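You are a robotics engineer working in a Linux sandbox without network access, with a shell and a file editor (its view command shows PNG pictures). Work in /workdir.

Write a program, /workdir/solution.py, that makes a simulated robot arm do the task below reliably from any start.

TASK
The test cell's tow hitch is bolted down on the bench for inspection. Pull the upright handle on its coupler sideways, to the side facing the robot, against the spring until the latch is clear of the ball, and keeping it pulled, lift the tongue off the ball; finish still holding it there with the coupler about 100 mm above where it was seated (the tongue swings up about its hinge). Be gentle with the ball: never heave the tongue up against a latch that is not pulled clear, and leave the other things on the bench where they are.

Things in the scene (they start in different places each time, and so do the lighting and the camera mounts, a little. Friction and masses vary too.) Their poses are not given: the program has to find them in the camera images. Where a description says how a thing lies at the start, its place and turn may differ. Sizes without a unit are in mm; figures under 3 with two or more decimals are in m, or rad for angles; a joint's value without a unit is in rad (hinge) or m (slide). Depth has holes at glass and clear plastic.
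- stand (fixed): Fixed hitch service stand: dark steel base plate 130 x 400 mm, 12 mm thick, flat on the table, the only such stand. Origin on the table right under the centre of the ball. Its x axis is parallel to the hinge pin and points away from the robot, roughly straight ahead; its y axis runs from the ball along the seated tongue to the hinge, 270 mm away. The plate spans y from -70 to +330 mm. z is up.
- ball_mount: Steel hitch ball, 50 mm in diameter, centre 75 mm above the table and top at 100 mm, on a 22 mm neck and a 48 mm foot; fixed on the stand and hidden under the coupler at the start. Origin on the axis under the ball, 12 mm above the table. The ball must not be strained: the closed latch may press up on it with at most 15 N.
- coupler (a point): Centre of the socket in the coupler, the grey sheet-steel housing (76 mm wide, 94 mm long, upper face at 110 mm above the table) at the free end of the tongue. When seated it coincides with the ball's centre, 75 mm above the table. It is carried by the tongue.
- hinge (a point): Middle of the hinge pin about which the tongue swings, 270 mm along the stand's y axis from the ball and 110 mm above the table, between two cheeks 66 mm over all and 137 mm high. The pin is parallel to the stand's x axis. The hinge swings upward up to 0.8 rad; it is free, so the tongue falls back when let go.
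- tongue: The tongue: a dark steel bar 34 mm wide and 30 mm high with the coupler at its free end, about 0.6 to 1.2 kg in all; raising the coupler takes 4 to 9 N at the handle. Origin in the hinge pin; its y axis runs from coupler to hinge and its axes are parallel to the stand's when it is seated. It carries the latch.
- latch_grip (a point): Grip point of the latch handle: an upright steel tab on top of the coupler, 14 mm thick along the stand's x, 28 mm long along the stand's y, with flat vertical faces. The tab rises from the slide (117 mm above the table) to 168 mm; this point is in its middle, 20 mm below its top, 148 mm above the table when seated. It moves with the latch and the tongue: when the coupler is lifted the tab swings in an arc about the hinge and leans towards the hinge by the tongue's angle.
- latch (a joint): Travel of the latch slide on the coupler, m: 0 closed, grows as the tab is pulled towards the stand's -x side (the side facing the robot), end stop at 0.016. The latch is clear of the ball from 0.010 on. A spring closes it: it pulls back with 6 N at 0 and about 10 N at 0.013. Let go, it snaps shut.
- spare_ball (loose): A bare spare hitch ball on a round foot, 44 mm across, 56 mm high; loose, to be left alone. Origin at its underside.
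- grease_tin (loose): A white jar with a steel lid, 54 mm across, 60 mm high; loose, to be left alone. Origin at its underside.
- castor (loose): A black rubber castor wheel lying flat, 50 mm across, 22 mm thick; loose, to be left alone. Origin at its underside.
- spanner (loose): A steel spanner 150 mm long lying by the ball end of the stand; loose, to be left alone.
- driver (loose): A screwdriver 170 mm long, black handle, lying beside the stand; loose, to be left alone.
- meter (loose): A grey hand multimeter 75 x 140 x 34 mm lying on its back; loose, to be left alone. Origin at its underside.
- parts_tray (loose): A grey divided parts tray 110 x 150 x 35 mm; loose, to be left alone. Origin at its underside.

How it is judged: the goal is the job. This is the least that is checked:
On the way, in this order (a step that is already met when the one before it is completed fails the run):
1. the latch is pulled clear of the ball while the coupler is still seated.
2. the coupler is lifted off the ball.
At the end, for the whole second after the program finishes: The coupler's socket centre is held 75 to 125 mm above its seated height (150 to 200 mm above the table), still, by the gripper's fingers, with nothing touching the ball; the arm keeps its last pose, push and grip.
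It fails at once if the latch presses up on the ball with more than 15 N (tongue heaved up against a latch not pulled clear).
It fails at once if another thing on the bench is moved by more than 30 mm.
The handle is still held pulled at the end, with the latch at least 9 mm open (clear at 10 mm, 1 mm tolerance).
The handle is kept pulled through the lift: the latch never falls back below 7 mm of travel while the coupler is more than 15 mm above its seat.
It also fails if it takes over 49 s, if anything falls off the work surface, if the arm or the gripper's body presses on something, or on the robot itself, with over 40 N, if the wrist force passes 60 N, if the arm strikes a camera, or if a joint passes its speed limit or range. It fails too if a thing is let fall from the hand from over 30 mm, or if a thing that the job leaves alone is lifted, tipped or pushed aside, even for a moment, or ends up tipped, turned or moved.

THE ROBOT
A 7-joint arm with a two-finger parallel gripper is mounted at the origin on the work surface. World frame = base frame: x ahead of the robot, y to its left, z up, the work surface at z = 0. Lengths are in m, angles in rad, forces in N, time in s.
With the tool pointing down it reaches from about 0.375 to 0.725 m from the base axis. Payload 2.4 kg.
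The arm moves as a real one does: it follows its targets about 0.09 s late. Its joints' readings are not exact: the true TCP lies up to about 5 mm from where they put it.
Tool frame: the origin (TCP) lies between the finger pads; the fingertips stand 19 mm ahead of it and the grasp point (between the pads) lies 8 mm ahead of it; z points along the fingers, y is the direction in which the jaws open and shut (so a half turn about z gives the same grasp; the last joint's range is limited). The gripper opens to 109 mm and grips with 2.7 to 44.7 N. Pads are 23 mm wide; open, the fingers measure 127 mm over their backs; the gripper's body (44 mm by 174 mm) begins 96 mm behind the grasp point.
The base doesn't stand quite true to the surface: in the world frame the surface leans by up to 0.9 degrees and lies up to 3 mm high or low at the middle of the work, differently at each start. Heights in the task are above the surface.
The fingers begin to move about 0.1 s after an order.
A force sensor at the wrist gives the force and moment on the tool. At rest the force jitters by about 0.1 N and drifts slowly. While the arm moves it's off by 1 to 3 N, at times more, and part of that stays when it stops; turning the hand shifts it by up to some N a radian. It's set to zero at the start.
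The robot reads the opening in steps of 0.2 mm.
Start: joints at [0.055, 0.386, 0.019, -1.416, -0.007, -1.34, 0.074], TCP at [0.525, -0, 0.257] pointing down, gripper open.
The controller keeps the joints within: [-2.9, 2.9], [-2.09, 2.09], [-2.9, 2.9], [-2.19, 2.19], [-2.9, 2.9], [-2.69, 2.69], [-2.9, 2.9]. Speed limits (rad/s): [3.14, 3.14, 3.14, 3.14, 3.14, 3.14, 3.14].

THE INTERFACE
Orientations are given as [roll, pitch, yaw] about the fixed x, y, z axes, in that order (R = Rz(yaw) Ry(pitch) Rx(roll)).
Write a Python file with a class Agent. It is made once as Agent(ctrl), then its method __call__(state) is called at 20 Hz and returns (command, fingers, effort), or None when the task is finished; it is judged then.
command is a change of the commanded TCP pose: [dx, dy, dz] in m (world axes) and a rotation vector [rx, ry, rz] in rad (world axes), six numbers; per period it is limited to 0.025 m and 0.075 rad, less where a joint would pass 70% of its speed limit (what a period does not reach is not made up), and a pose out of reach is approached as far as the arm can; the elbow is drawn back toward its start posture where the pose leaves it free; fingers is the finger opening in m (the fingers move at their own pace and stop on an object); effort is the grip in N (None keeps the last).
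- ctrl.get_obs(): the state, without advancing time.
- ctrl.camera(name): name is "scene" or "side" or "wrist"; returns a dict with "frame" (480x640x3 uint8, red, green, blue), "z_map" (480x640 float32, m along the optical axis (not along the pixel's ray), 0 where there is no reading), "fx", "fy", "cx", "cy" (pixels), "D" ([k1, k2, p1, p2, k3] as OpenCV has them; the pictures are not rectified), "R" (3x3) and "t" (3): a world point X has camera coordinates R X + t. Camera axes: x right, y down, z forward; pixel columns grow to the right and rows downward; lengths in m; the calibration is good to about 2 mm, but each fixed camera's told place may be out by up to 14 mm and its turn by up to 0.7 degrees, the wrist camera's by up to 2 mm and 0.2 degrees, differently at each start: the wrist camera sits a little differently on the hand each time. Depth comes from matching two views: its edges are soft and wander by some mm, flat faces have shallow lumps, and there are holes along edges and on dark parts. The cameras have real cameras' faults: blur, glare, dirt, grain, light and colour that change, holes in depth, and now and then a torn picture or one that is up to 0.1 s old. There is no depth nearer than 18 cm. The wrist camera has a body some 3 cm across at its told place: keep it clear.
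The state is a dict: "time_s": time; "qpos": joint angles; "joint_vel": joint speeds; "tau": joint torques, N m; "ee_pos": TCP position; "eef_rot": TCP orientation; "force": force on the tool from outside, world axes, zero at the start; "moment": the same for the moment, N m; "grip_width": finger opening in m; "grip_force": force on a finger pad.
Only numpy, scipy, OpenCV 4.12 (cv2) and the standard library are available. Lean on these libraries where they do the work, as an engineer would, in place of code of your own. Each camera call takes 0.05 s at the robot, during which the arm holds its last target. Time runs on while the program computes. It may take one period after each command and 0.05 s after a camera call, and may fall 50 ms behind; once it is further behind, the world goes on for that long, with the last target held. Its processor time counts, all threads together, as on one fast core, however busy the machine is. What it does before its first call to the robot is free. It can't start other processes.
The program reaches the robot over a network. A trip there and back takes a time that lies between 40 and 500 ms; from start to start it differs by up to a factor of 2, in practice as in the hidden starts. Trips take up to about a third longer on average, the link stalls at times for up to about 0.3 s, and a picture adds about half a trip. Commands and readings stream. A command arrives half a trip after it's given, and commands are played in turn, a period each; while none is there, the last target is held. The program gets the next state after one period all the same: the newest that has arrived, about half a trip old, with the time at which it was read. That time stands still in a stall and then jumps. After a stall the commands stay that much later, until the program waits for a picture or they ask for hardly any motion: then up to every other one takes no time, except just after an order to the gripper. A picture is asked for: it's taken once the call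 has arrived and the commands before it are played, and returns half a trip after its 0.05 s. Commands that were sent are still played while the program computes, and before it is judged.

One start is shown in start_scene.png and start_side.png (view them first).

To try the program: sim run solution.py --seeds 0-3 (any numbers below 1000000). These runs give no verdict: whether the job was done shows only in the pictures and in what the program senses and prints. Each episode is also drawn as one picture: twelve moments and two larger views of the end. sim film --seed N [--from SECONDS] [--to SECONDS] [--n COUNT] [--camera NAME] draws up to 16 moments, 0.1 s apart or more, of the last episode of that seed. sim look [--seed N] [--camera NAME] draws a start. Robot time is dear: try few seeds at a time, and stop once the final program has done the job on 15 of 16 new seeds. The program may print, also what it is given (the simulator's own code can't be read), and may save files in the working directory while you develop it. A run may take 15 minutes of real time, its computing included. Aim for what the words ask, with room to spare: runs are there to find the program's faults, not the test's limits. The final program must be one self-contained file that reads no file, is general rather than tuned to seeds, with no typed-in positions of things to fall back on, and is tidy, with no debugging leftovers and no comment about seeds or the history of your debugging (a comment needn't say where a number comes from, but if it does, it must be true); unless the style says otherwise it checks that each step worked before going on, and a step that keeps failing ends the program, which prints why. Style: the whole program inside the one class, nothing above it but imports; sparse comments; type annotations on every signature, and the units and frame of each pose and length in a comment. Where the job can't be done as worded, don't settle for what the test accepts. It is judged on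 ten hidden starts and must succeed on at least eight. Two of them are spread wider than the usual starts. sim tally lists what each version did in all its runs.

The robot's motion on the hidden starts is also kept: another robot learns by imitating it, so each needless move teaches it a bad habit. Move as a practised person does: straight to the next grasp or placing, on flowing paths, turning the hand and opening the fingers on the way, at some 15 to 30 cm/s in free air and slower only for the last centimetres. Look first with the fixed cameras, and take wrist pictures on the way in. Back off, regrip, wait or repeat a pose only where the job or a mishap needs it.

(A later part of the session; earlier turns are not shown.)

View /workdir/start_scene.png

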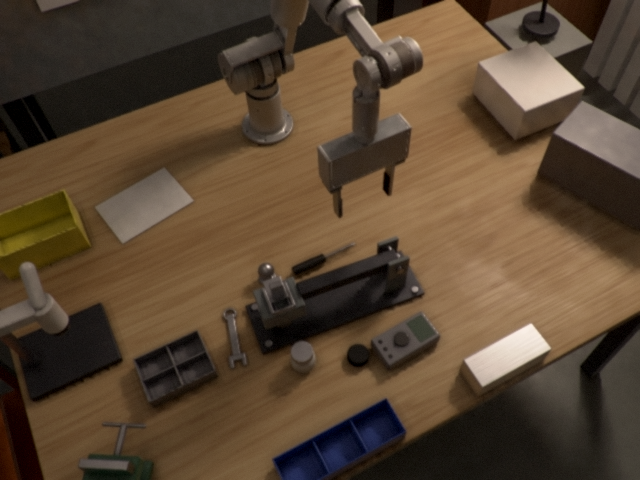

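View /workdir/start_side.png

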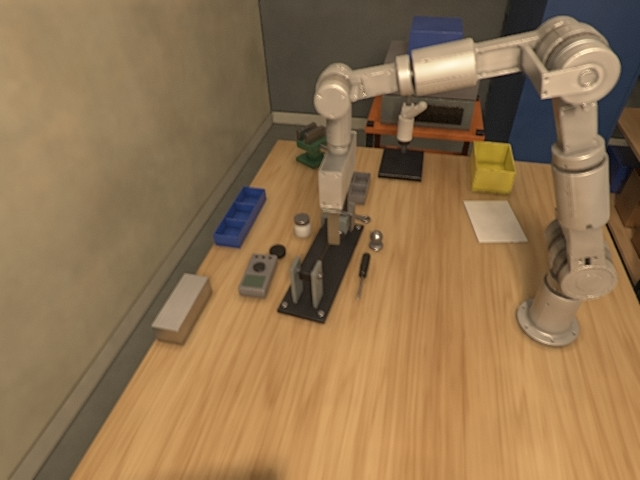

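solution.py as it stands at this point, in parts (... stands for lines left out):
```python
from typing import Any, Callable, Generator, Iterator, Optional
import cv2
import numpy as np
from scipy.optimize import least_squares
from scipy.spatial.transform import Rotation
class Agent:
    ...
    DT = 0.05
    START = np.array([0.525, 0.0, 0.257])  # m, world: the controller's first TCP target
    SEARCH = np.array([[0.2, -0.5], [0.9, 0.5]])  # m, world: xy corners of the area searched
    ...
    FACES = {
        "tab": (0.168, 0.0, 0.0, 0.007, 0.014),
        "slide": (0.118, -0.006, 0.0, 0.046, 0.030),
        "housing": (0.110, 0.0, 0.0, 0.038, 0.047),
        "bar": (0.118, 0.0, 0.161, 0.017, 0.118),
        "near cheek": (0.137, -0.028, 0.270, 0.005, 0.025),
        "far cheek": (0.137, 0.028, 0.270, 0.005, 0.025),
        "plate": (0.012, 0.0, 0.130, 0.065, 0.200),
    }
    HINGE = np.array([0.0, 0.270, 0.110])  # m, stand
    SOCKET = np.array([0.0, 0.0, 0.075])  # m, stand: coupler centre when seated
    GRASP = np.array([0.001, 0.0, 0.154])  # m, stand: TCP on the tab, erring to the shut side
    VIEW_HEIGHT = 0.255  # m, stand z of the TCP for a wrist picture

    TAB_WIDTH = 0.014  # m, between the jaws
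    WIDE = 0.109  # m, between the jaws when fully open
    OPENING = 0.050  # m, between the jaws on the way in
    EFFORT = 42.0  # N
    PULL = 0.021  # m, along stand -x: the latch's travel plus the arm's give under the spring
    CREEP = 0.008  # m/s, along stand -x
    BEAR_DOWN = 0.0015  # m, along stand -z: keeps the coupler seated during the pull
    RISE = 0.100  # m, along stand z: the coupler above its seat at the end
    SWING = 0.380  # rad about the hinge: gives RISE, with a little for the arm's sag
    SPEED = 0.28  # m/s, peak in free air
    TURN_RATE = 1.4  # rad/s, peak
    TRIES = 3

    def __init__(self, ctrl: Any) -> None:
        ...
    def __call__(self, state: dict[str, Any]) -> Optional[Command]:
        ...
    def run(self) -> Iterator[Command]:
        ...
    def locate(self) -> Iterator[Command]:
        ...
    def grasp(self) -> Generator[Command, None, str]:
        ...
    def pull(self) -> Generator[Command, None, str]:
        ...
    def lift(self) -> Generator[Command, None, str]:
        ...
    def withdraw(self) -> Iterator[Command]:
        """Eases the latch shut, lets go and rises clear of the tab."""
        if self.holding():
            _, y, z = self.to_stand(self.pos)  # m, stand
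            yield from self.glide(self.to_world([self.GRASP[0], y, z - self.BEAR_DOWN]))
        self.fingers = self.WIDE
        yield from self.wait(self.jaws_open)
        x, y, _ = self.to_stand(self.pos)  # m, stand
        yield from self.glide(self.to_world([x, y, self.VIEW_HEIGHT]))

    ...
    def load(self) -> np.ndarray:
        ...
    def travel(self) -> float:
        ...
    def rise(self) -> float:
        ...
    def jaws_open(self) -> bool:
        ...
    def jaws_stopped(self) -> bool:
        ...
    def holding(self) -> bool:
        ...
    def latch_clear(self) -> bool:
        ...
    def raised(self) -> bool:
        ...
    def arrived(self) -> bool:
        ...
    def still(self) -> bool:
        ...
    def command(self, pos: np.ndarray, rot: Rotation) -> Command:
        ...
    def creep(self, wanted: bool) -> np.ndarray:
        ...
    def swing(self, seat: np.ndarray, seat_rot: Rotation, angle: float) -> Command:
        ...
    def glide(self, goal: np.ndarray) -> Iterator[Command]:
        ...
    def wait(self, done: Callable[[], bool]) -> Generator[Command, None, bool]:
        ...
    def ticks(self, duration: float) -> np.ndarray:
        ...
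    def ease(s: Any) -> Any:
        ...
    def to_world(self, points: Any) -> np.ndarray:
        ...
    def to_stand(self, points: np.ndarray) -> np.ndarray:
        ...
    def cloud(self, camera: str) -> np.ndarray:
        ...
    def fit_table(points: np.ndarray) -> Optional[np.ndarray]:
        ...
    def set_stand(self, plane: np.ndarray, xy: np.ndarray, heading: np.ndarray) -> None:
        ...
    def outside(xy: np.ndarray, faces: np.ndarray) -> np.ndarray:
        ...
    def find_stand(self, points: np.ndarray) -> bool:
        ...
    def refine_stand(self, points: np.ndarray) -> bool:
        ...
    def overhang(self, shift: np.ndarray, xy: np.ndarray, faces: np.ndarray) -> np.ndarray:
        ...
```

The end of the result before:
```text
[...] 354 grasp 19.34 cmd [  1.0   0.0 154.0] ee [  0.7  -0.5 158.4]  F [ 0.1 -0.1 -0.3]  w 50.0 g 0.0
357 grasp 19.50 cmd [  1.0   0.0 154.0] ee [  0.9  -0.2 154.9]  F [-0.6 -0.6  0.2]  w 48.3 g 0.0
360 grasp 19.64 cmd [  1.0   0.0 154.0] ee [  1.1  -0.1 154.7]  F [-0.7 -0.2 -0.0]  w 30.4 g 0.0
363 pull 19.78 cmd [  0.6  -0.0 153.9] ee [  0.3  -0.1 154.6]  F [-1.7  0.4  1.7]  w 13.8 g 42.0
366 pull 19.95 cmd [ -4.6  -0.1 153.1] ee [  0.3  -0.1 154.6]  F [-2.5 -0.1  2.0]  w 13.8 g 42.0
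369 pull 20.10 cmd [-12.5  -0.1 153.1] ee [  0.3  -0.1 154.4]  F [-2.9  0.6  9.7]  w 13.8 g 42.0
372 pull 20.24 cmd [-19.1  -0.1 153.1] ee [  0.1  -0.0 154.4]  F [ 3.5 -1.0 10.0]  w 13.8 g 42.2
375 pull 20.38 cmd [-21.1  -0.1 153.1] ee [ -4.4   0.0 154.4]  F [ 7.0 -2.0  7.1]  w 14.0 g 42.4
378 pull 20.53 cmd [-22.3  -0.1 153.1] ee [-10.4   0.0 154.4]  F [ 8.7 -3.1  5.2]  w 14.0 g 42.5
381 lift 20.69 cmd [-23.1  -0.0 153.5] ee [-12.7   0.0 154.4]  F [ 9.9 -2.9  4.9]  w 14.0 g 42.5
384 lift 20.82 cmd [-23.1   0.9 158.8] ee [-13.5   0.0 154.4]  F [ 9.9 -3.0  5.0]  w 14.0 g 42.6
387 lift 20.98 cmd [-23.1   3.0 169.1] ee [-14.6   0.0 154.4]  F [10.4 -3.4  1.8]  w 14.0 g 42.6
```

```bash
cd /workdir; sed -i 's/BEAR_DOWN = 0.0015/BEAR_DOWN = 0.001/; s/y, z - self.BEAR_DOWN\]/y, z]/' solution.py; cat solution.py; awk 'length>100' solution.py; sim run solution.py --seeds 100-107
```

```text
from typing import Any, Callable, Generator, Iterator, Optional

import cv2
import numpy as np
from scipy.optimize import least_squares
from scipy.spatial.transform import Rotation


class Agent:
    """Pulls the hitch's latch handle and swings the tongue up off the ball.

    Units are m, rad, N and s. "World" is the robot's base frame. "Stand" has its origin on the
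    table under the ball, x along the hinge pin, y towards the hinge and z up.
    """

    Command = tuple[np.ndarray, float, float]

    DT = 0.05
    START = np.array([0.525, 0.0, 0.257])  # m, world: the controller's first TCP target
    SEARCH = np.array([[0.2, -0.5], [0.9, 0.5]])  # m, world: xy corners of the area searched

    # Upward faces of the seated hitch; m, stand: height, centre x, centre y, half x, half y.
    FACES = {
        "tab": (0.168, 0.0, 0.0, 0.007, 0.014),
        "slide": (0.118, -0.006, 0.0, 0.046, 0.030),
        "housing": (0.110, 0.0, 0.0, 0.038, 0.047),
        "bar": (0.118, 0.0, 0.161, 0.017, 0.118),
        "near cheek": (0.137, -0.028, 0.270, 0.005, 0.025),
        "far cheek": (0.137, 0.028, 0.270, 0.005, 0.025),
        "plate": (0.012, 0.0, 0.130, 0.065, 0.200),
    }
    HINGE = np.array([0.0, 0.270, 0.110])  # m, stand
    SOCKET = np.array([0.0, 0.0, 0.075])  # m, stand: coupler centre when seated
    GRASP = np.array([0.001, 0.0, 0.154])  # m, stand: TCP on the tab, erring to the shut side
    VIEW_HEIGHT = 0.255  # m, stand z of the TCP for a wrist picture

    TAB_WIDTH = 0.014  # m, between the jaws
    WIDE = 0.109  # m, between the jaws when fully open
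    OPENING = 0.050  # m, between the jaws on the way in
    EFFORT = 42.0  # N
    PULL = 0.021  # m, along stand -x: the latch's travel plus the arm's give under the spring
    CREEP = 0.008  # m/s, along stand -x
    BEAR_DOWN = 0.001  # m, along stand -z: keeps the coupler seated during the pull
    RISE = 0.100  # m, along stand z: the coupler above its seat at the end
    SWING = 0.380  # rad about the hinge: gives RISE, with a little for the arm's sag
    SPEED = 0.28  # m/s, peak in free air
    TURN_RATE = 1.4  # rad/s, peak
    TRIES = 3

    def __init__(self, ctrl: Any) -> None:
        cv2.setNumThreads(1)
        self.ctrl = ctrl
        self.state: dict[str, Any] = {}
        self.pos = self.START.copy()  # m, world: commanded TCP position
        self.rot = Rotation.from_euler("x", np.pi)  # world: commanded TCP orientation
        self.fingers = self.WIDE  # m, commanded opening
        self.origin = np.zeros(3)  # m, world: the stand's origin
        self.axes = Rotation.identity()  # stand to world
        self.tare = np.zeros(3)  # N, world: wrist force with nothing touched
        self.gripped = np.zeros(3)  # m, stand: TCP with the tab gripped but not yet pulled
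        self.steps = self.run()

    def __call__(self, state: dict[str, Any]) -> Optional[Command]:
        self.state = state
        try:
            return next(self.steps, None)
        except RuntimeError as error:
            print(f"Stopped: {error}")
            return None

    # The job

    def run(self) -> Iterator[Command]:
        for _ in range(self.TRIES):
            yield from self.locate()
            fault = yield from self.grasp()
            fault = fault or (yield from self.pull())
            fault = fault or (yield from self.lift())
            if not fault:
                print(f"Done: latch pulled {self.travel() * 1e3:.1f} mm, "
                      f"coupler raised {self.rise() * 1e3:.0f} mm")
                return
            print(f"Letting go: {fault}")
            yield from self.withdraw()
        raise RuntimeError(f"{fault} ({self.TRIES} tries)")

    def locate(self) -> Iterator[Command]:
        """Finds the stand with a fixed camera, then places it exactly with the wrist camera."""
        if not any(self.find_stand(self.cloud(name)) for name in ("scene", "side", "scene")):
            raise RuntimeError("the fixed cameras do not show the hitch")
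        if self.refine_stand(self.cloud("wrist")):
            return
        for along in (0.07, 0.03, 0.10):  # m, stand y of the spot to look down on
            camera = self.rot.apply([0.07, -0.02, 0.0])  # m, world: camera's side offset from TCP
            yield from self.glide(self.to_world([0.0, along, self.VIEW_HEIGHT]) - camera)
            if self.refine_stand(self.cloud("wrist")):
                return
        raise RuntimeError("the wrist camera gives no clear view of the handle")

    def grasp(self) -> Generator[Command, None, str]:
        """Sweeps over and down onto the tab, turning on the way, and grips its flat faces."""
        start, start_rot = self.to_stand(self.pos), self.rot  # m, stand; rotation in world
        turns = [self.axes * Rotation.from_euler("xz", [np.pi, side * np.pi / 2])
                 * start_rot.inv() for side in (1, -1)]
        turn = min(turns, key=Rotation.magnitude)
        way = self.GRASP - start  # m, stand
        duration = max(1.3, 1.5 * np.linalg.norm(way[:2]) / self.SPEED / 0.72,
                       1.5 * turn.magnitude() / self.TURN_RATE / 0.85)
        self.fingers = self.OPENING
        for s in self.ticks(duration):
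            # The hand is over the tab before the fingertips pass its top.
            share = self.ease(np.array([s / 0.72, s / 0.72, (s - 0.2) / 0.8]))
            yield self.command(self.to_world(start + way * share),
                               turn ** float(self.ease(s / 0.85)) * start_rot)
            if np.linalg.norm(self.state["force"]) > 20.0:
                return "the hand met something on the way in"

        self.fingers = 0.0
        if not (yield from self.wait(self.jaws_stopped)) or not self.holding():
            return f"the jaws stopped at {self.state['grip_width'] * 1e3:.1f} mm, not on the tab"
        self.gripped = self.to_stand(self.state["ee_pos"])
        if np.linalg.norm(self.gripped - self.GRASP) > 0.009:
            return "the hand did not reach the tab's grip point"
        return ""

    def pull(self) -> Generator[Command, None, str]:
        """Draws the latch back towards its end stop, bearing down a little."""
        start = self.to_stand(self.pos)  # m, stand
        way = self.gripped - start - [self.PULL, 0.0, self.BEAR_DOWN]  # m, stand
        for s in self.ticks(0.6):
            share = self.ease(np.array([s, 3.0 * s, 3.0 * s]))
            yield self.command(self.to_world(start + way * share), self.rot)
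        for _ in self.ticks(3.0):
            if self.latch_clear():
                return ""
            if not self.holding() or self.load()[0] > 28.0:
                break
            # Readings come late: add to the pull only once they show the latch on its way.
            yield self.command(self.pos + self.creep(self.travel() > 0.004), self.rot)
        return f"the latch is not clear: {self.travel() * 1e3:.1f} mm, {self.load()[0]:.1f} N"

    def lift(self) -> Generator[Command, None, str]:
        """Swings the hand about the hinge with the tab; sets the tongue down again on a fault."""
        seat, seat_rot = self.pos, self.rot  # m, world: TCP pose with the coupler seated
        fault, angle = "", 0.0
        for s in self.ticks(1.4):
            angle = self.SWING * self.ease(s)
            seat = seat + self.creep(not self.latch_clear())
            yield self.swing(seat, seat_rot, angle)
            if self.load()[2] < -18.0:
                fault = "the tongue does not come up freely"
            elif not self.holding() or self.travel() < 0.009:
                fault = "the handle did not stay pulled"
            if fault:
                break
        if not fault:
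            for _ in self.ticks(3.0):
                if self.raised():
                    return ""
                seat = seat + self.creep(not self.latch_clear())
                yield self.swing(seat, seat_rot, angle)
            fault = f"the tongue is not held up (hand at a rise of {self.rise() * 1e3:.0f} mm)"
        for s in self.ticks(0.3 + 4.0 * angle):
            yield self.swing(seat, seat_rot, angle * (1.0 - self.ease(s)))
        return fault

    def withdraw(self) -> Iterator[Command]:
        """Eases the latch shut, lets go and rises clear of the tab."""
        if self.holding():
            _, y, z = self.to_stand(self.pos)  # m, stand
            yield from self.glide(self.to_world([self.GRASP[0], y, z]))
        self.fingers = self.WIDE
        yield from self.wait(self.jaws_open)
        x, y, _ = self.to_stand(self.pos)  # m, stand
        yield from self.glide(self.to_world([x, y, self.VIEW_HEIGHT]))

    # Checks; lengths in m, forces in N, joint speeds in rad/s

    def load(self) -> np.ndarray:
        """Force on the tool; N, stand."""
        return self.axes.inv().apply(self.state["force"] - self.tare)

    def travel(self) -> float:
        """How far the hand has drawn the tab; m, along stand -x."""
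        return self.gripped[0] - self.to_stand(self.state["ee_pos"])[0]

    def rise(self) -> float:
        """Height of the coupler above its seat, going by the hand; m, along stand z."""
        seated, now = self.gripped - self.HINGE, self.to_stand(self.state["ee_pos"]) - self.HINGE
        angle = np.arctan2(now[2], -now[1]) - np.arctan2(seated[2], -seated[1])
        arm = self.SOCKET - self.HINGE  # m, stand
        return Rotation.from_euler("x", -angle).apply(arm)[2] - arm[2]

    def jaws_open(self) -> bool:
        return self.state["grip_width"] > self.OPENING

    def jaws_stopped(self) -> bool:
        """Also tares the wrist force for as long as the closing jaws are clear of the tab."""
        if self.state["grip_width"] > 0.7 * self.OPENING:
            self.tare = np.array(self.state["force"])
        return self.state["grip_force"] > 0.8 * self.EFFORT or self.state["grip_width"] < 0.005

    def holding(self) -> bool:
        return (abs(self.state["grip_width"] - self.TAB_WIDTH) < 0.003
                and self.state["grip_force"] > 0.5 * self.EFFORT)

    def latch_clear(self) -> bool:
        # Closing jaws may already have drawn the latch a little, so the stop can come early.
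        travel, spring = self.travel(), self.load()[0]
        return self.holding() and (travel > 0.013 and spring > 5.0
                                   or travel > 0.0105 and spring > 15.0)

    def raised(self) -> bool:
        return self.latch_clear() and abs(self.rise() - self.RISE) < 0.015 and self.still()

    def arrived(self) -> bool:
        return np.linalg.norm(self.state["ee_pos"] - self.pos) < 0.008 and self.still()

    def still(self) -> bool:
        return np.abs(self.state["joint_vel"]).max() < 0.03

    # Motion

    def command(self, pos: np.ndarray, rot: Rotation) -> Command:
        """The step that takes the commanded TCP pose to pos (m, world) and rot (world)."""
        step = np.r_[pos - self.pos, (rot * self.rot.inv()).as_rotvec()]
        self.pos, self.rot = pos, rot
        return step, self.fingers, self.EFFORT

    def creep(self, wanted: bool) -> np.ndarray:
        """One period's further pull on the latch, against the arm's give; m, world."""
        more = wanted and self.load()[0] < 20.0
        return self.axes.apply([-self.CREEP * self.DT if more else 0.0, 0.0, 0.0])

    def swing(self, seat: np.ndarray, seat_rot: Rotation, angle: float) -> Command:
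        """Commands the seated TCP pose (m, world) turned up about the hinge by angle (rad)."""
        hinge = self.to_world(self.HINGE)  # m, world
        turn = Rotation.from_rotvec(self.axes.apply([-angle, 0.0, 0.0]))
        return self.command(hinge + turn.apply(seat - hinge), turn * seat_rot)

    def glide(self, goal: np.ndarray) -> Iterator[Command]:
        """Moves the TCP straight to goal (m, world) and lets it settle."""
        start = self.pos
        for s in self.ticks(max(0.5, 1.5 * np.linalg.norm(goal - start) / self.SPEED)):
            yield self.command(start + (goal - start) * self.ease(s), self.rot)
        if not (yield from self.wait(self.arrived)):
            # Out of reach: the controller's target stayed where the arm stopped.
            self.pos = np.array(self.state["ee_pos"])
            self.rot = Rotation.from_euler("xyz", self.state["eef_rot"])

    def wait(self, done: Callable[[], bool]) -> Generator[Command, None, bool]:
        """Holds the pose until done, for 2.5 s at most."""
        for _ in self.ticks(2.5):
            if done():
                return True
            yield self.command(self.pos, self.rot)
        return done()

    def ticks(self, duration: float) -> np.ndarray:
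        count = int(np.ceil(duration / self.DT))
        return np.arange(1, count + 1) / count

    @staticmethod
    def ease(s: Any) -> Any:
        """Smooth rise from 0 to 1; its peak slope is 1.5."""
        s = np.clip(s, 0.0, 1.0)
        return s * s * (3.0 - 2.0 * s)

    # Perception

    def to_world(self, points: Any) -> np.ndarray:
        """Points in m, stand, to m, world."""
        return self.origin + self.axes.apply(points)

    def to_stand(self, points: np.ndarray) -> np.ndarray:
        """Points in m, world, to m, stand."""
        return self.axes.inv().apply(points - self.origin)

    def cloud(self, camera: str) -> np.ndarray:
        """Takes a picture and returns its points over the search area; m, world."""
        shot = self.ctrl.camera(camera)
        rows, cols = (2 * i for i in np.nonzero(shot["z_map"][::2, ::2] > 0))
        if not len(rows):
            return np.empty((0, 3))
        lens = np.array([[shot["fx"], 0, shot["cx"]], [0, shot["fy"], shot["cy"]], [0, 0, 1]])
        pixels = np.c_[cols, rows].astype(np.float32)[:, None]
        rays = cv2.undistortPoints(pixels, lens, np.asarray(shot["D"]))[:, 0]
        depth = shot["z_map"][rows, cols][:, None]
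        points = (np.c_[rays * depth, depth] - shot["t"]) @ shot["R"]
        return points[((points[:, :2] > self.SEARCH[0]) & (points[:, :2] < self.SEARCH[1])).all(1)]

    @staticmethod
    def fit_table(points: np.ndarray) -> Optional[np.ndarray]:
        """The table under points (m, world) as (a, b, c) of z = a x + b y + c; m, world."""
        points = points[np.abs(points[:, 2]) < 0.06]
        if len(points) < 1000:
            return None
        points = points[::1 + len(points) // 6000]
        design = np.c_[points[:, :2], np.ones(len(points))]
        plane = np.array([0.0, 0.0, np.median(points[:, 2])])
        for band in (0.02, 0.01, 0.006, 0.004, 0.003):  # m, off the plane
            near = np.abs(points[:, 2] - design @ plane) < band
            plane = np.linalg.lstsq(design[near], points[near, 2], rcond=None)[0]
        return plane

    def set_stand(self, plane: np.ndarray, xy: np.ndarray, heading: np.ndarray) -> None:
        """Puts the stand on the table plane at xy (m, world), its y axis along heading (world)."""
        self.origin = np.r_[xy, plane[:2] @ xy + plane[2]]
        self.axes = Rotation.align_vectors([[-plane[0], -plane[1], 1.0], heading],
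                                           [[0, 0, 1], [0, 1, 0]], weights=[np.inf, 1.0])[0]

    @staticmethod
    def outside(xy: np.ndarray, faces: np.ndarray) -> np.ndarray:
        """Signed distance of points xy from the outlines of FACES rows; m, stand."""
        return (np.abs(xy - faces[..., 1:3]) - faces[..., 3:5]).max(-1)

    def find_stand(self, points: np.ndarray) -> bool:
        """Matches the hitch's outline, seen from above, to points (m, world) at its height."""
        plane = self.fit_table(points)
        if plane is None:
            return False
        height = points[:, 2] - points[:, :2] @ plane[:2] - plane[2]
        tall = points[(height > 0.09) & (height < 0.18)]  # m, above the table
        cell = 0.008  # m, grid pitch in world x and y
        edges = [np.arange(low, high + cell / 2, cell) for low, high in self.SEARCH.T]
        filled = (np.histogram2d(tall[:, 0], tall[:, 1], edges)[0] > 0).astype(np.float32)

        middle = np.array([0.0, 0.125])  # m, stand: the template's centre
        span = np.arange(-26, 27) * cell
        grid = np.dstack(np.meshgrid(span, span, indexing="ij")) + middle
        gap = np.min([self.outside(grid, np.array(face))
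                      for name, face in self.FACES.items() if name != "plate"], axis=0)
        template = ((2.0 * (gap < 0) - (gap < 0.025)) / (gap < 0).sum()).astype(np.float32)

        matches = []
        for yaw in np.arange(-1.3, 1.31, 0.05):  # rad, world
            turn = cv2.getRotationMatrix2D((26, 26), np.degrees(yaw), 1.0)
            kernel = cv2.warpAffine(template, turn, template.shape)
            scores = cv2.filter2D(filled, -1, kernel, borderType=cv2.BORDER_CONSTANT)
            _, score, _, (col, row) = cv2.minMaxLoc(scores)
            matches.append((score, yaw, row, col))
        score, yaw, row, col = max(matches)
        if score < 0.3:
            return False
        heading = np.array([-np.sin(yaw), np.cos(yaw), 0.0])
        centre = self.SEARCH[0] + (np.array([row, col]) + 0.5) * cell  # m, world
        self.set_stand(plane, centre - middle[1] * heading[:2], heading)
        return True

    def refine_stand(self, points: np.ndarray) -> bool:
        """Fits the upward faces to points (m, world); true if enough of the hitch was seen."""
        plane = self.fit_table(points)
        if plane is None:
            return False
        rough = self.origin, self.axes
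        self.set_stand(plane, self.origin[:2], self.axes.apply([0, 1, 0]))
        faces = np.array(list(self.FACES.values()))
        for gate in (0.04, 0.015, 0.004):  # m, how far outside its face a point may lie
            local = self.to_stand(points)
            level = np.abs(local[:, 2:] - faces[:, 0]) < 0.0025
            local, level = local[level.any(1)], level[level.any(1)]
            gap = np.where(level, self.outside(local[:, None, :2], faces), np.inf)
            near = gap.min(1) < gate
            xy, owner = local[near, :2], gap.argmin(1)[near]
            if len(xy) < 100:
                break
            x, y, yaw = least_squares(self.overhang, np.zeros(3), args=(xy, faces[owner]),
                                      loss="cauchy", f_scale=gate / 3, x_scale=[1, 1, 5],
                                      max_nfev=15).x
            self.set_stand(plane, self.to_world([x, y, 0.0])[:2],
                           self.axes.apply([-np.sin(yaw), np.cos(yaw), 0.0]))
        else:
            cell = 0.004  # m, stand: pitch at which the area seen is counted
            seen = {name: len(np.unique(np.floor(xy[owner == i] / cell), axis=0)) * cell ** 2
                    / (4 * face[3] * face[4]) for i, (name, face) in enumerate(self.FACES.items())}
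            placed = seen["housing"] > (0.15 if seen["tab"] > 0.5 else 0.35)
            if placed and (seen["bar"] > 0.35 or seen["plate"] > 0.18):
                return True
        self.origin, self.axes = rough
        return False

    def overhang(self, shift: np.ndarray, xy: np.ndarray, faces: np.ndarray) -> np.ndarray:
        """How far points xy (m, stand) overhang their faces after a shift (x, y in m, yaw)."""
        cos, sin = np.cos(shift[2]), np.sin(shift[2])
        moved = (xy - shift[:2]) @ np.array([[cos, -sin], [sin, cos]])
        return np.maximum(self.outside(moved, faces) + 0.001, 0.0)
seed 100: ran (6.42 s)
  peaks (forces smoothed over 0.04 s; joint_speed as a share of its limit): {'wrist_N': 14.69, 'joint_speed': 0.33}
  printed:
    Done: latch pulled 16.7 mm, coupler raised 102 mm
seed 101: ran (6.82 s)
  peaks (forces smoothed over 0.04 s; joint_speed as a share of its limit): {'wrist_N': 16.03, 'joint_speed': 0.54}
  printed:
    Done: latch pulled 16.5 mm, coupler raised 101 mm
seed 102: ran (6.84 s)
  peaks (forces smoothed over 0.04 s; joint_speed as a share of its limit): {'wrist_N': 15.08, 'joint_speed': 0.45}
  printed:
    Done: latch pulled 16.0 mm, coupler raised 101 mm
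seed 103: ran (6.99 s)
  peaks (forces smoothed over 0.04 s; joint_speed as a share of its limit): {'wrist_N': 13.13, 'joint_speed': 0.23}
  printed:
    Done: latch pulled 16.3 mm, coupler raised 103 mm
seed 104: ran (7.3 s)
  peaks (forces smoothed over 0.04 s; joint_speed as a share of its limit): {'wrist_N': 18.62, 'joint_speed': 0.41}
  printed:
    Done: latch pulled 16.0 mm, coupler raised 101 mm
seed 105: ran (7.94 s)
  peaks (forces smoothed over 0.04 s; joint_speed as a share of its limit): {'wrist_N': 16.62, 'joint_speed': 0.4}
  printed:
    Done: latch pulled 16.1 mm, coupler raised 102 mm
seed 106: ran (7.41 s)
  peaks (forces smoothed over 0.04 s; joint_speed as a share of its limit): {'wrist_N': 13.69, 'joint_speed': 0.31}
  printed:
    Done: latch pulled 16.7 mm, coupler raised 103 mm
seed 107: ran (8.64 s)
  peaks (forces smoothed over 0.04 s; joint_speed as a share of its limit): {'wrist_N': 16.12, 'joint_speed': 0.39}
  printed:
    Done: latch pulled 16.2 mm, coupler raised 103 mm
seed 100 drawn, picture: /workdir/pics/film_23_100.png
seed 101 drawn, picture: /workdir/pics/film_23_101.png
seed 102 drawn, picture: /workdir/pics/film_23_102.png
seed 103 drawn, picture: /workdir/pics/film_23_103.png
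seed 104 drawn, picture: /workdir/pics/film_23_104.png
seed 105 drawn, picture: /workdir/pics/film_23_105.png
seed 106 drawn, picture: /workdir/pics/film_23_106.png
seed 107 drawn, picture: /workdir/pics/film_23_107.png
8 run
```

```bash
cd /workdir; sim run solution.py --seeds 108-115 | grep -v drawn; python3 - <<'E'
import cv2,glob,numpy as np
for k,rg in enumerate((range(100,108),range(108,116))):
    ims=[cv2.resize(cv2.imread(glob.glob(f'pics/film_*_{s}.png')[0])[675:],(960,360)) for s in rg]
    cv2.imwrite(f'dev/end{k}.png',np.vstack([np.hstack(ims[i:i+2]) for i in range(0,8,2)]))
E
sim film --seed 104 --from 0.5 --to 5.5 --n 16 --camera side; sim tally
```

View /workdir/dev/end0.png

View /workdir/dev/end1.png

```text
seed 108: ran (7.47 s)
  peaks (forces smoothed over 0.04 s; joint_speed as a share of its limit): {'wrist_N': 17.6, 'joint_speed': 0.54}
  printed:
    Done: latch pulled 16.3 mm, coupler raised 103 mm
seed 109: ran (8.41 s)
  peaks (forces smoothed over 0.04 s; joint_speed as a share of its limit): {'wrist_N': 14.2, 'joint_speed': 0.37}
  printed:
    Done: latch pulled 16.0 mm, coupler raised 102 mm
seed 110: ran (7.05 s)
  peaks (forces smoothed over 0.04 s; joint_speed as a share of its limit): {'wrist_N': 15.1, 'joint_speed': 0.34}
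  printed:
    Done: latch pulled 16.6 mm, coupler raised 103 mm
seed 111: ran (6.97 s)
  peaks (forces smoothed over 0.04 s; joint_speed as a share of its limit): {'wrist_N': 12.46, 'joint_speed': 0.28}
  printed:
    Done: latch pulled 15.3 mm, coupler raised 104 mm
seed 112: ran (7.15 s)
  peaks (forces smoothed over 0.04 s; joint_speed as a share of its limit): {'wrist_N': 13.12, 'joint_speed': 0.43}
  printed:
    Done: latch pulled 15.9 mm, coupler raised 102 mm
seed 113: ran (7.37 s)
  peaks (forces smoothed over 0.04 s; joint_speed as a share of its limit): {'wrist_N': 13.0, 'joint_speed': 0.32}
  printed:
    Done: latch pulled 16.9 mm, coupler raised 102 mm
seed 114: ran (8.43 s)
  peaks (forces smoothed over 0.04 s; joint_speed as a share of its limit): {'wrist_N': 13.7, 'joint_speed': 0.39}
  printed:
    Done: latch pulled 16.4 mm, coupler raised 103 mm
seed 115: ran (7.25 s)
  peaks (forces smoothed over 0.04 s; joint_speed as a share of its limit): {'wrist_N': 13.54, 'joint_speed': 0.34}
  printed:
    Done: latch pulled 16.5 mm, coupler raised 104 mm
8 run
picture: /workdir/pics/part_0_104.png
version 1, dev/probe.py: 4 runs, on seeds 0-3; peak wrist force 0 N, highest fall 0 mm, largest shift of a thing to be left alone 0 mm
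version 2, dev/base.py: 1 runs, on seeds 0; peak wrist force 23 N, highest fall 0 mm, largest shift of a thing to be left alone 0 mm
version 3, dev/run.py: 4 runs, on seeds 1-4; peak wrist force 14 N, highest fall 0 mm, largest shift of a thing to be left alone 0 mm
version 4, dev/run.py: 5 runs, on seeds 1,5-8; peak wrist force 19 N, highest fall 0 mm, largest shift of a thing to be left alone 0 mm
version 5, dev/run.py: 1 runs, on seeds 9; peak wrist force 18 N, highest fall 0 mm, largest shift of a thing to be left alone 0 mm
version 6, solution.py as it stands: 16 runs, on seeds 100-115; peak wrist force 19 N, highest fall 0 mm, largest shift of a thing to be left alone 0 mm
```

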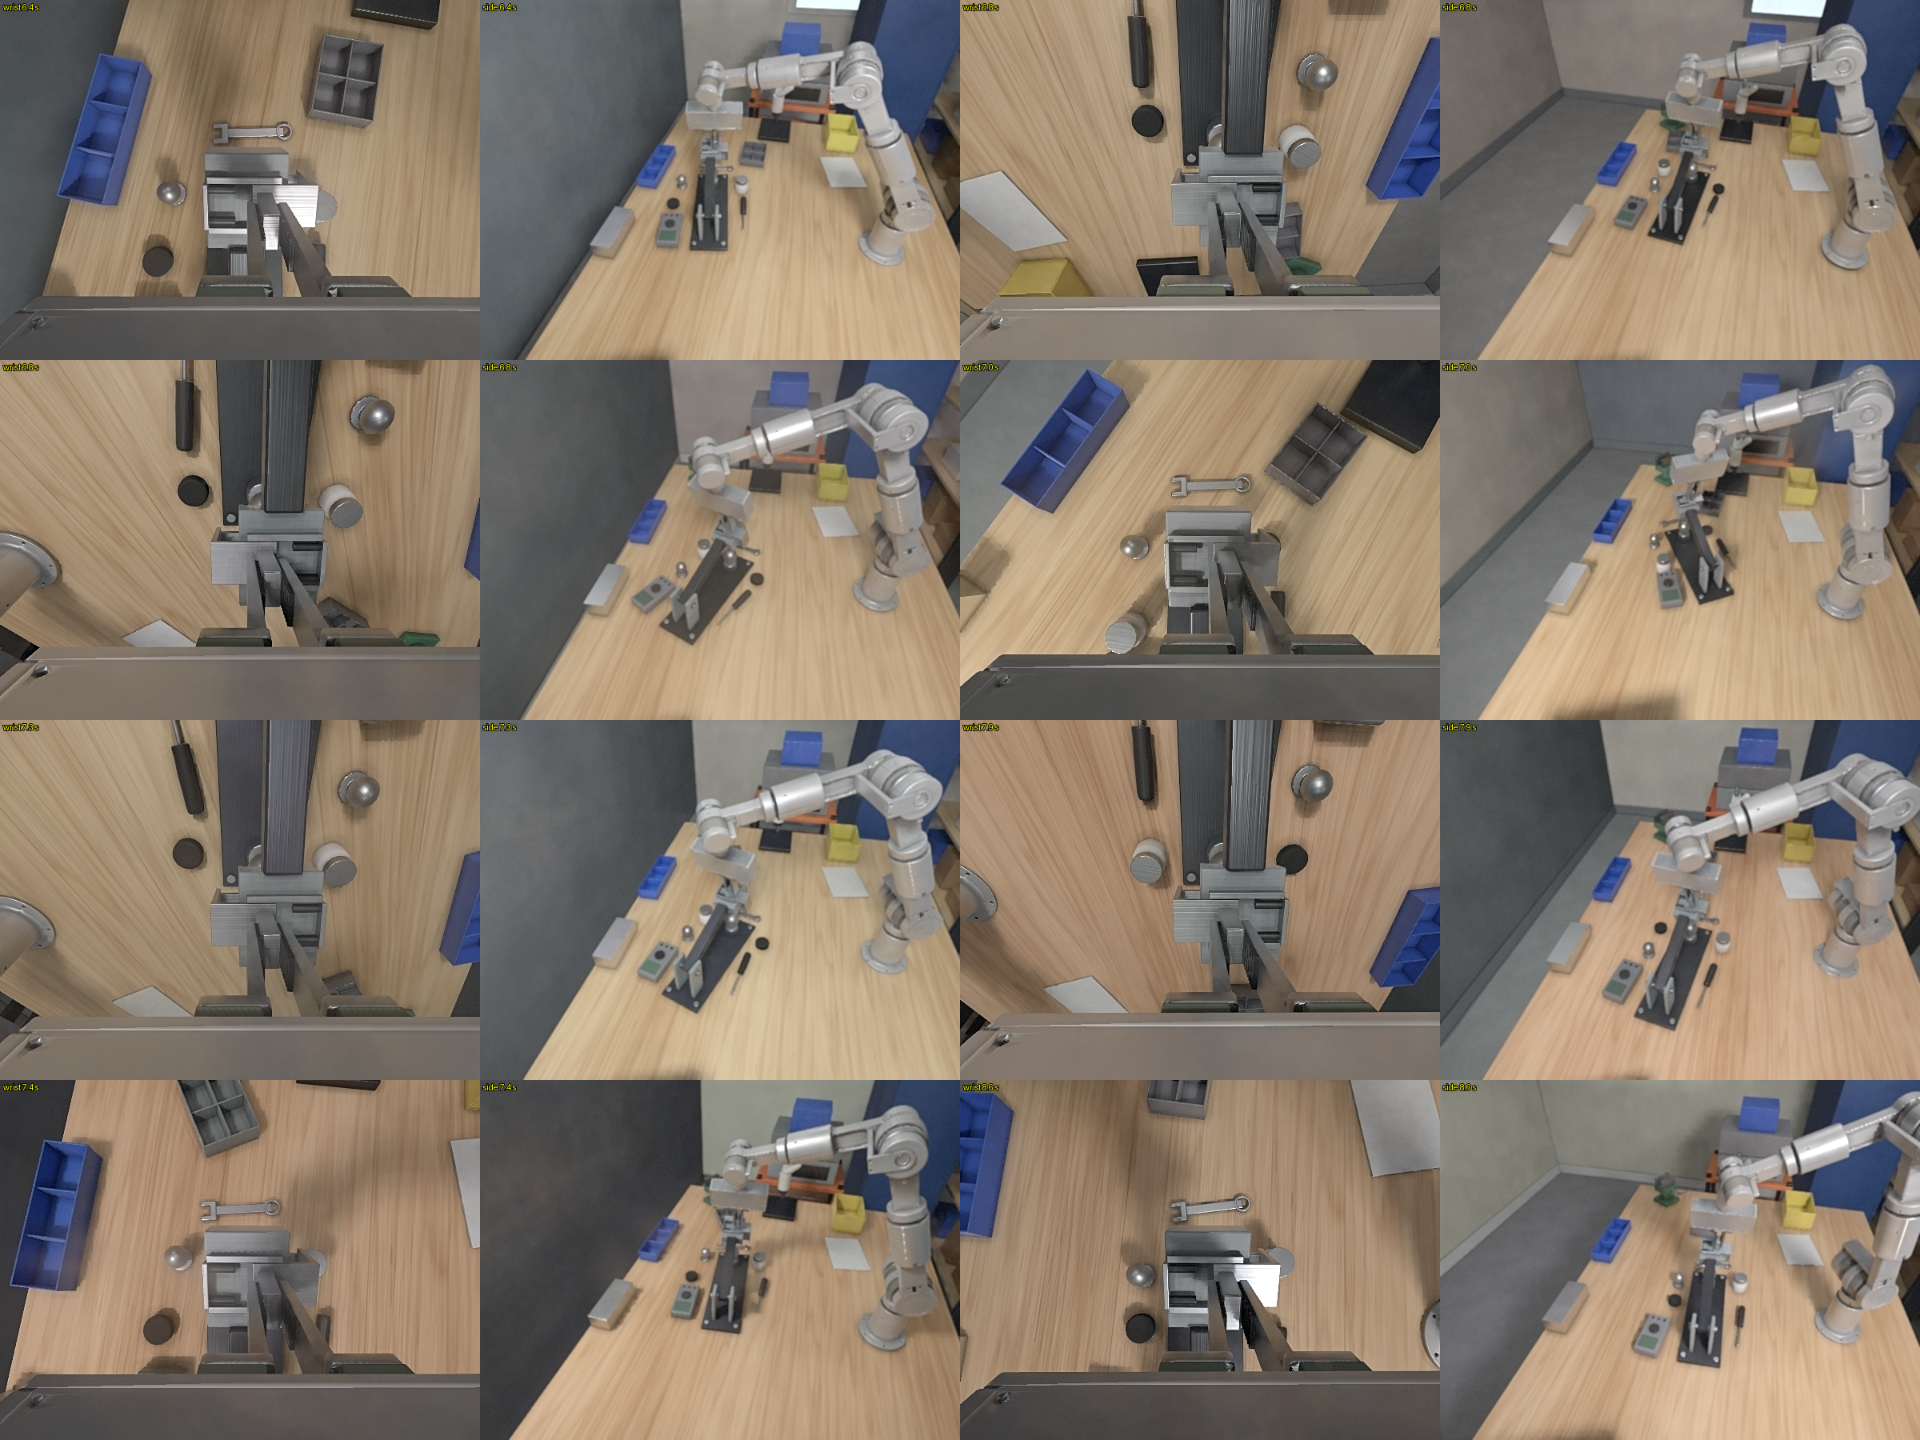

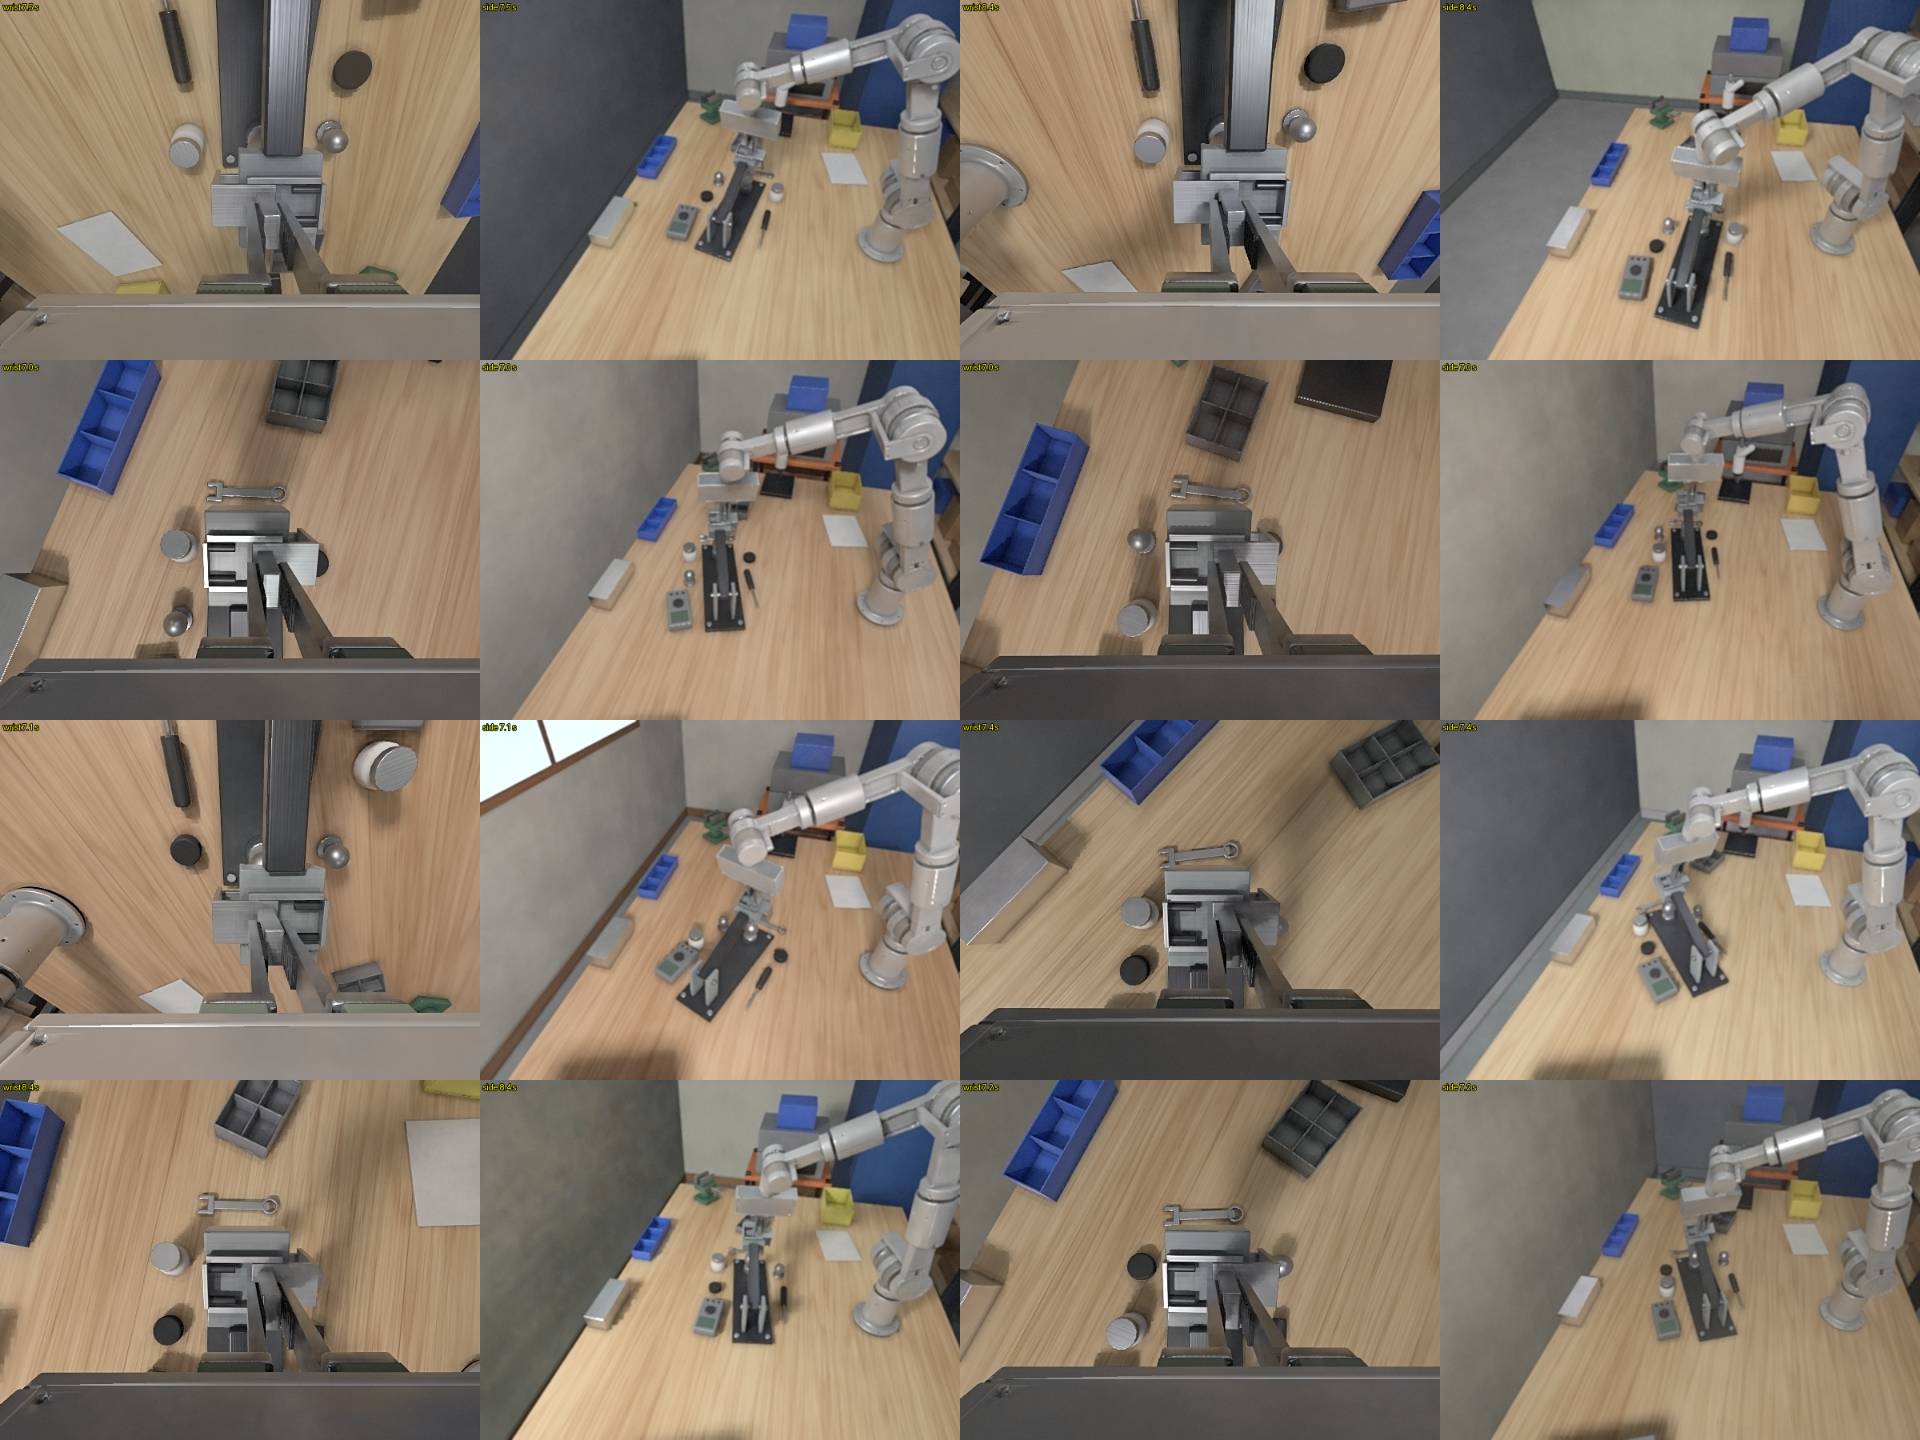

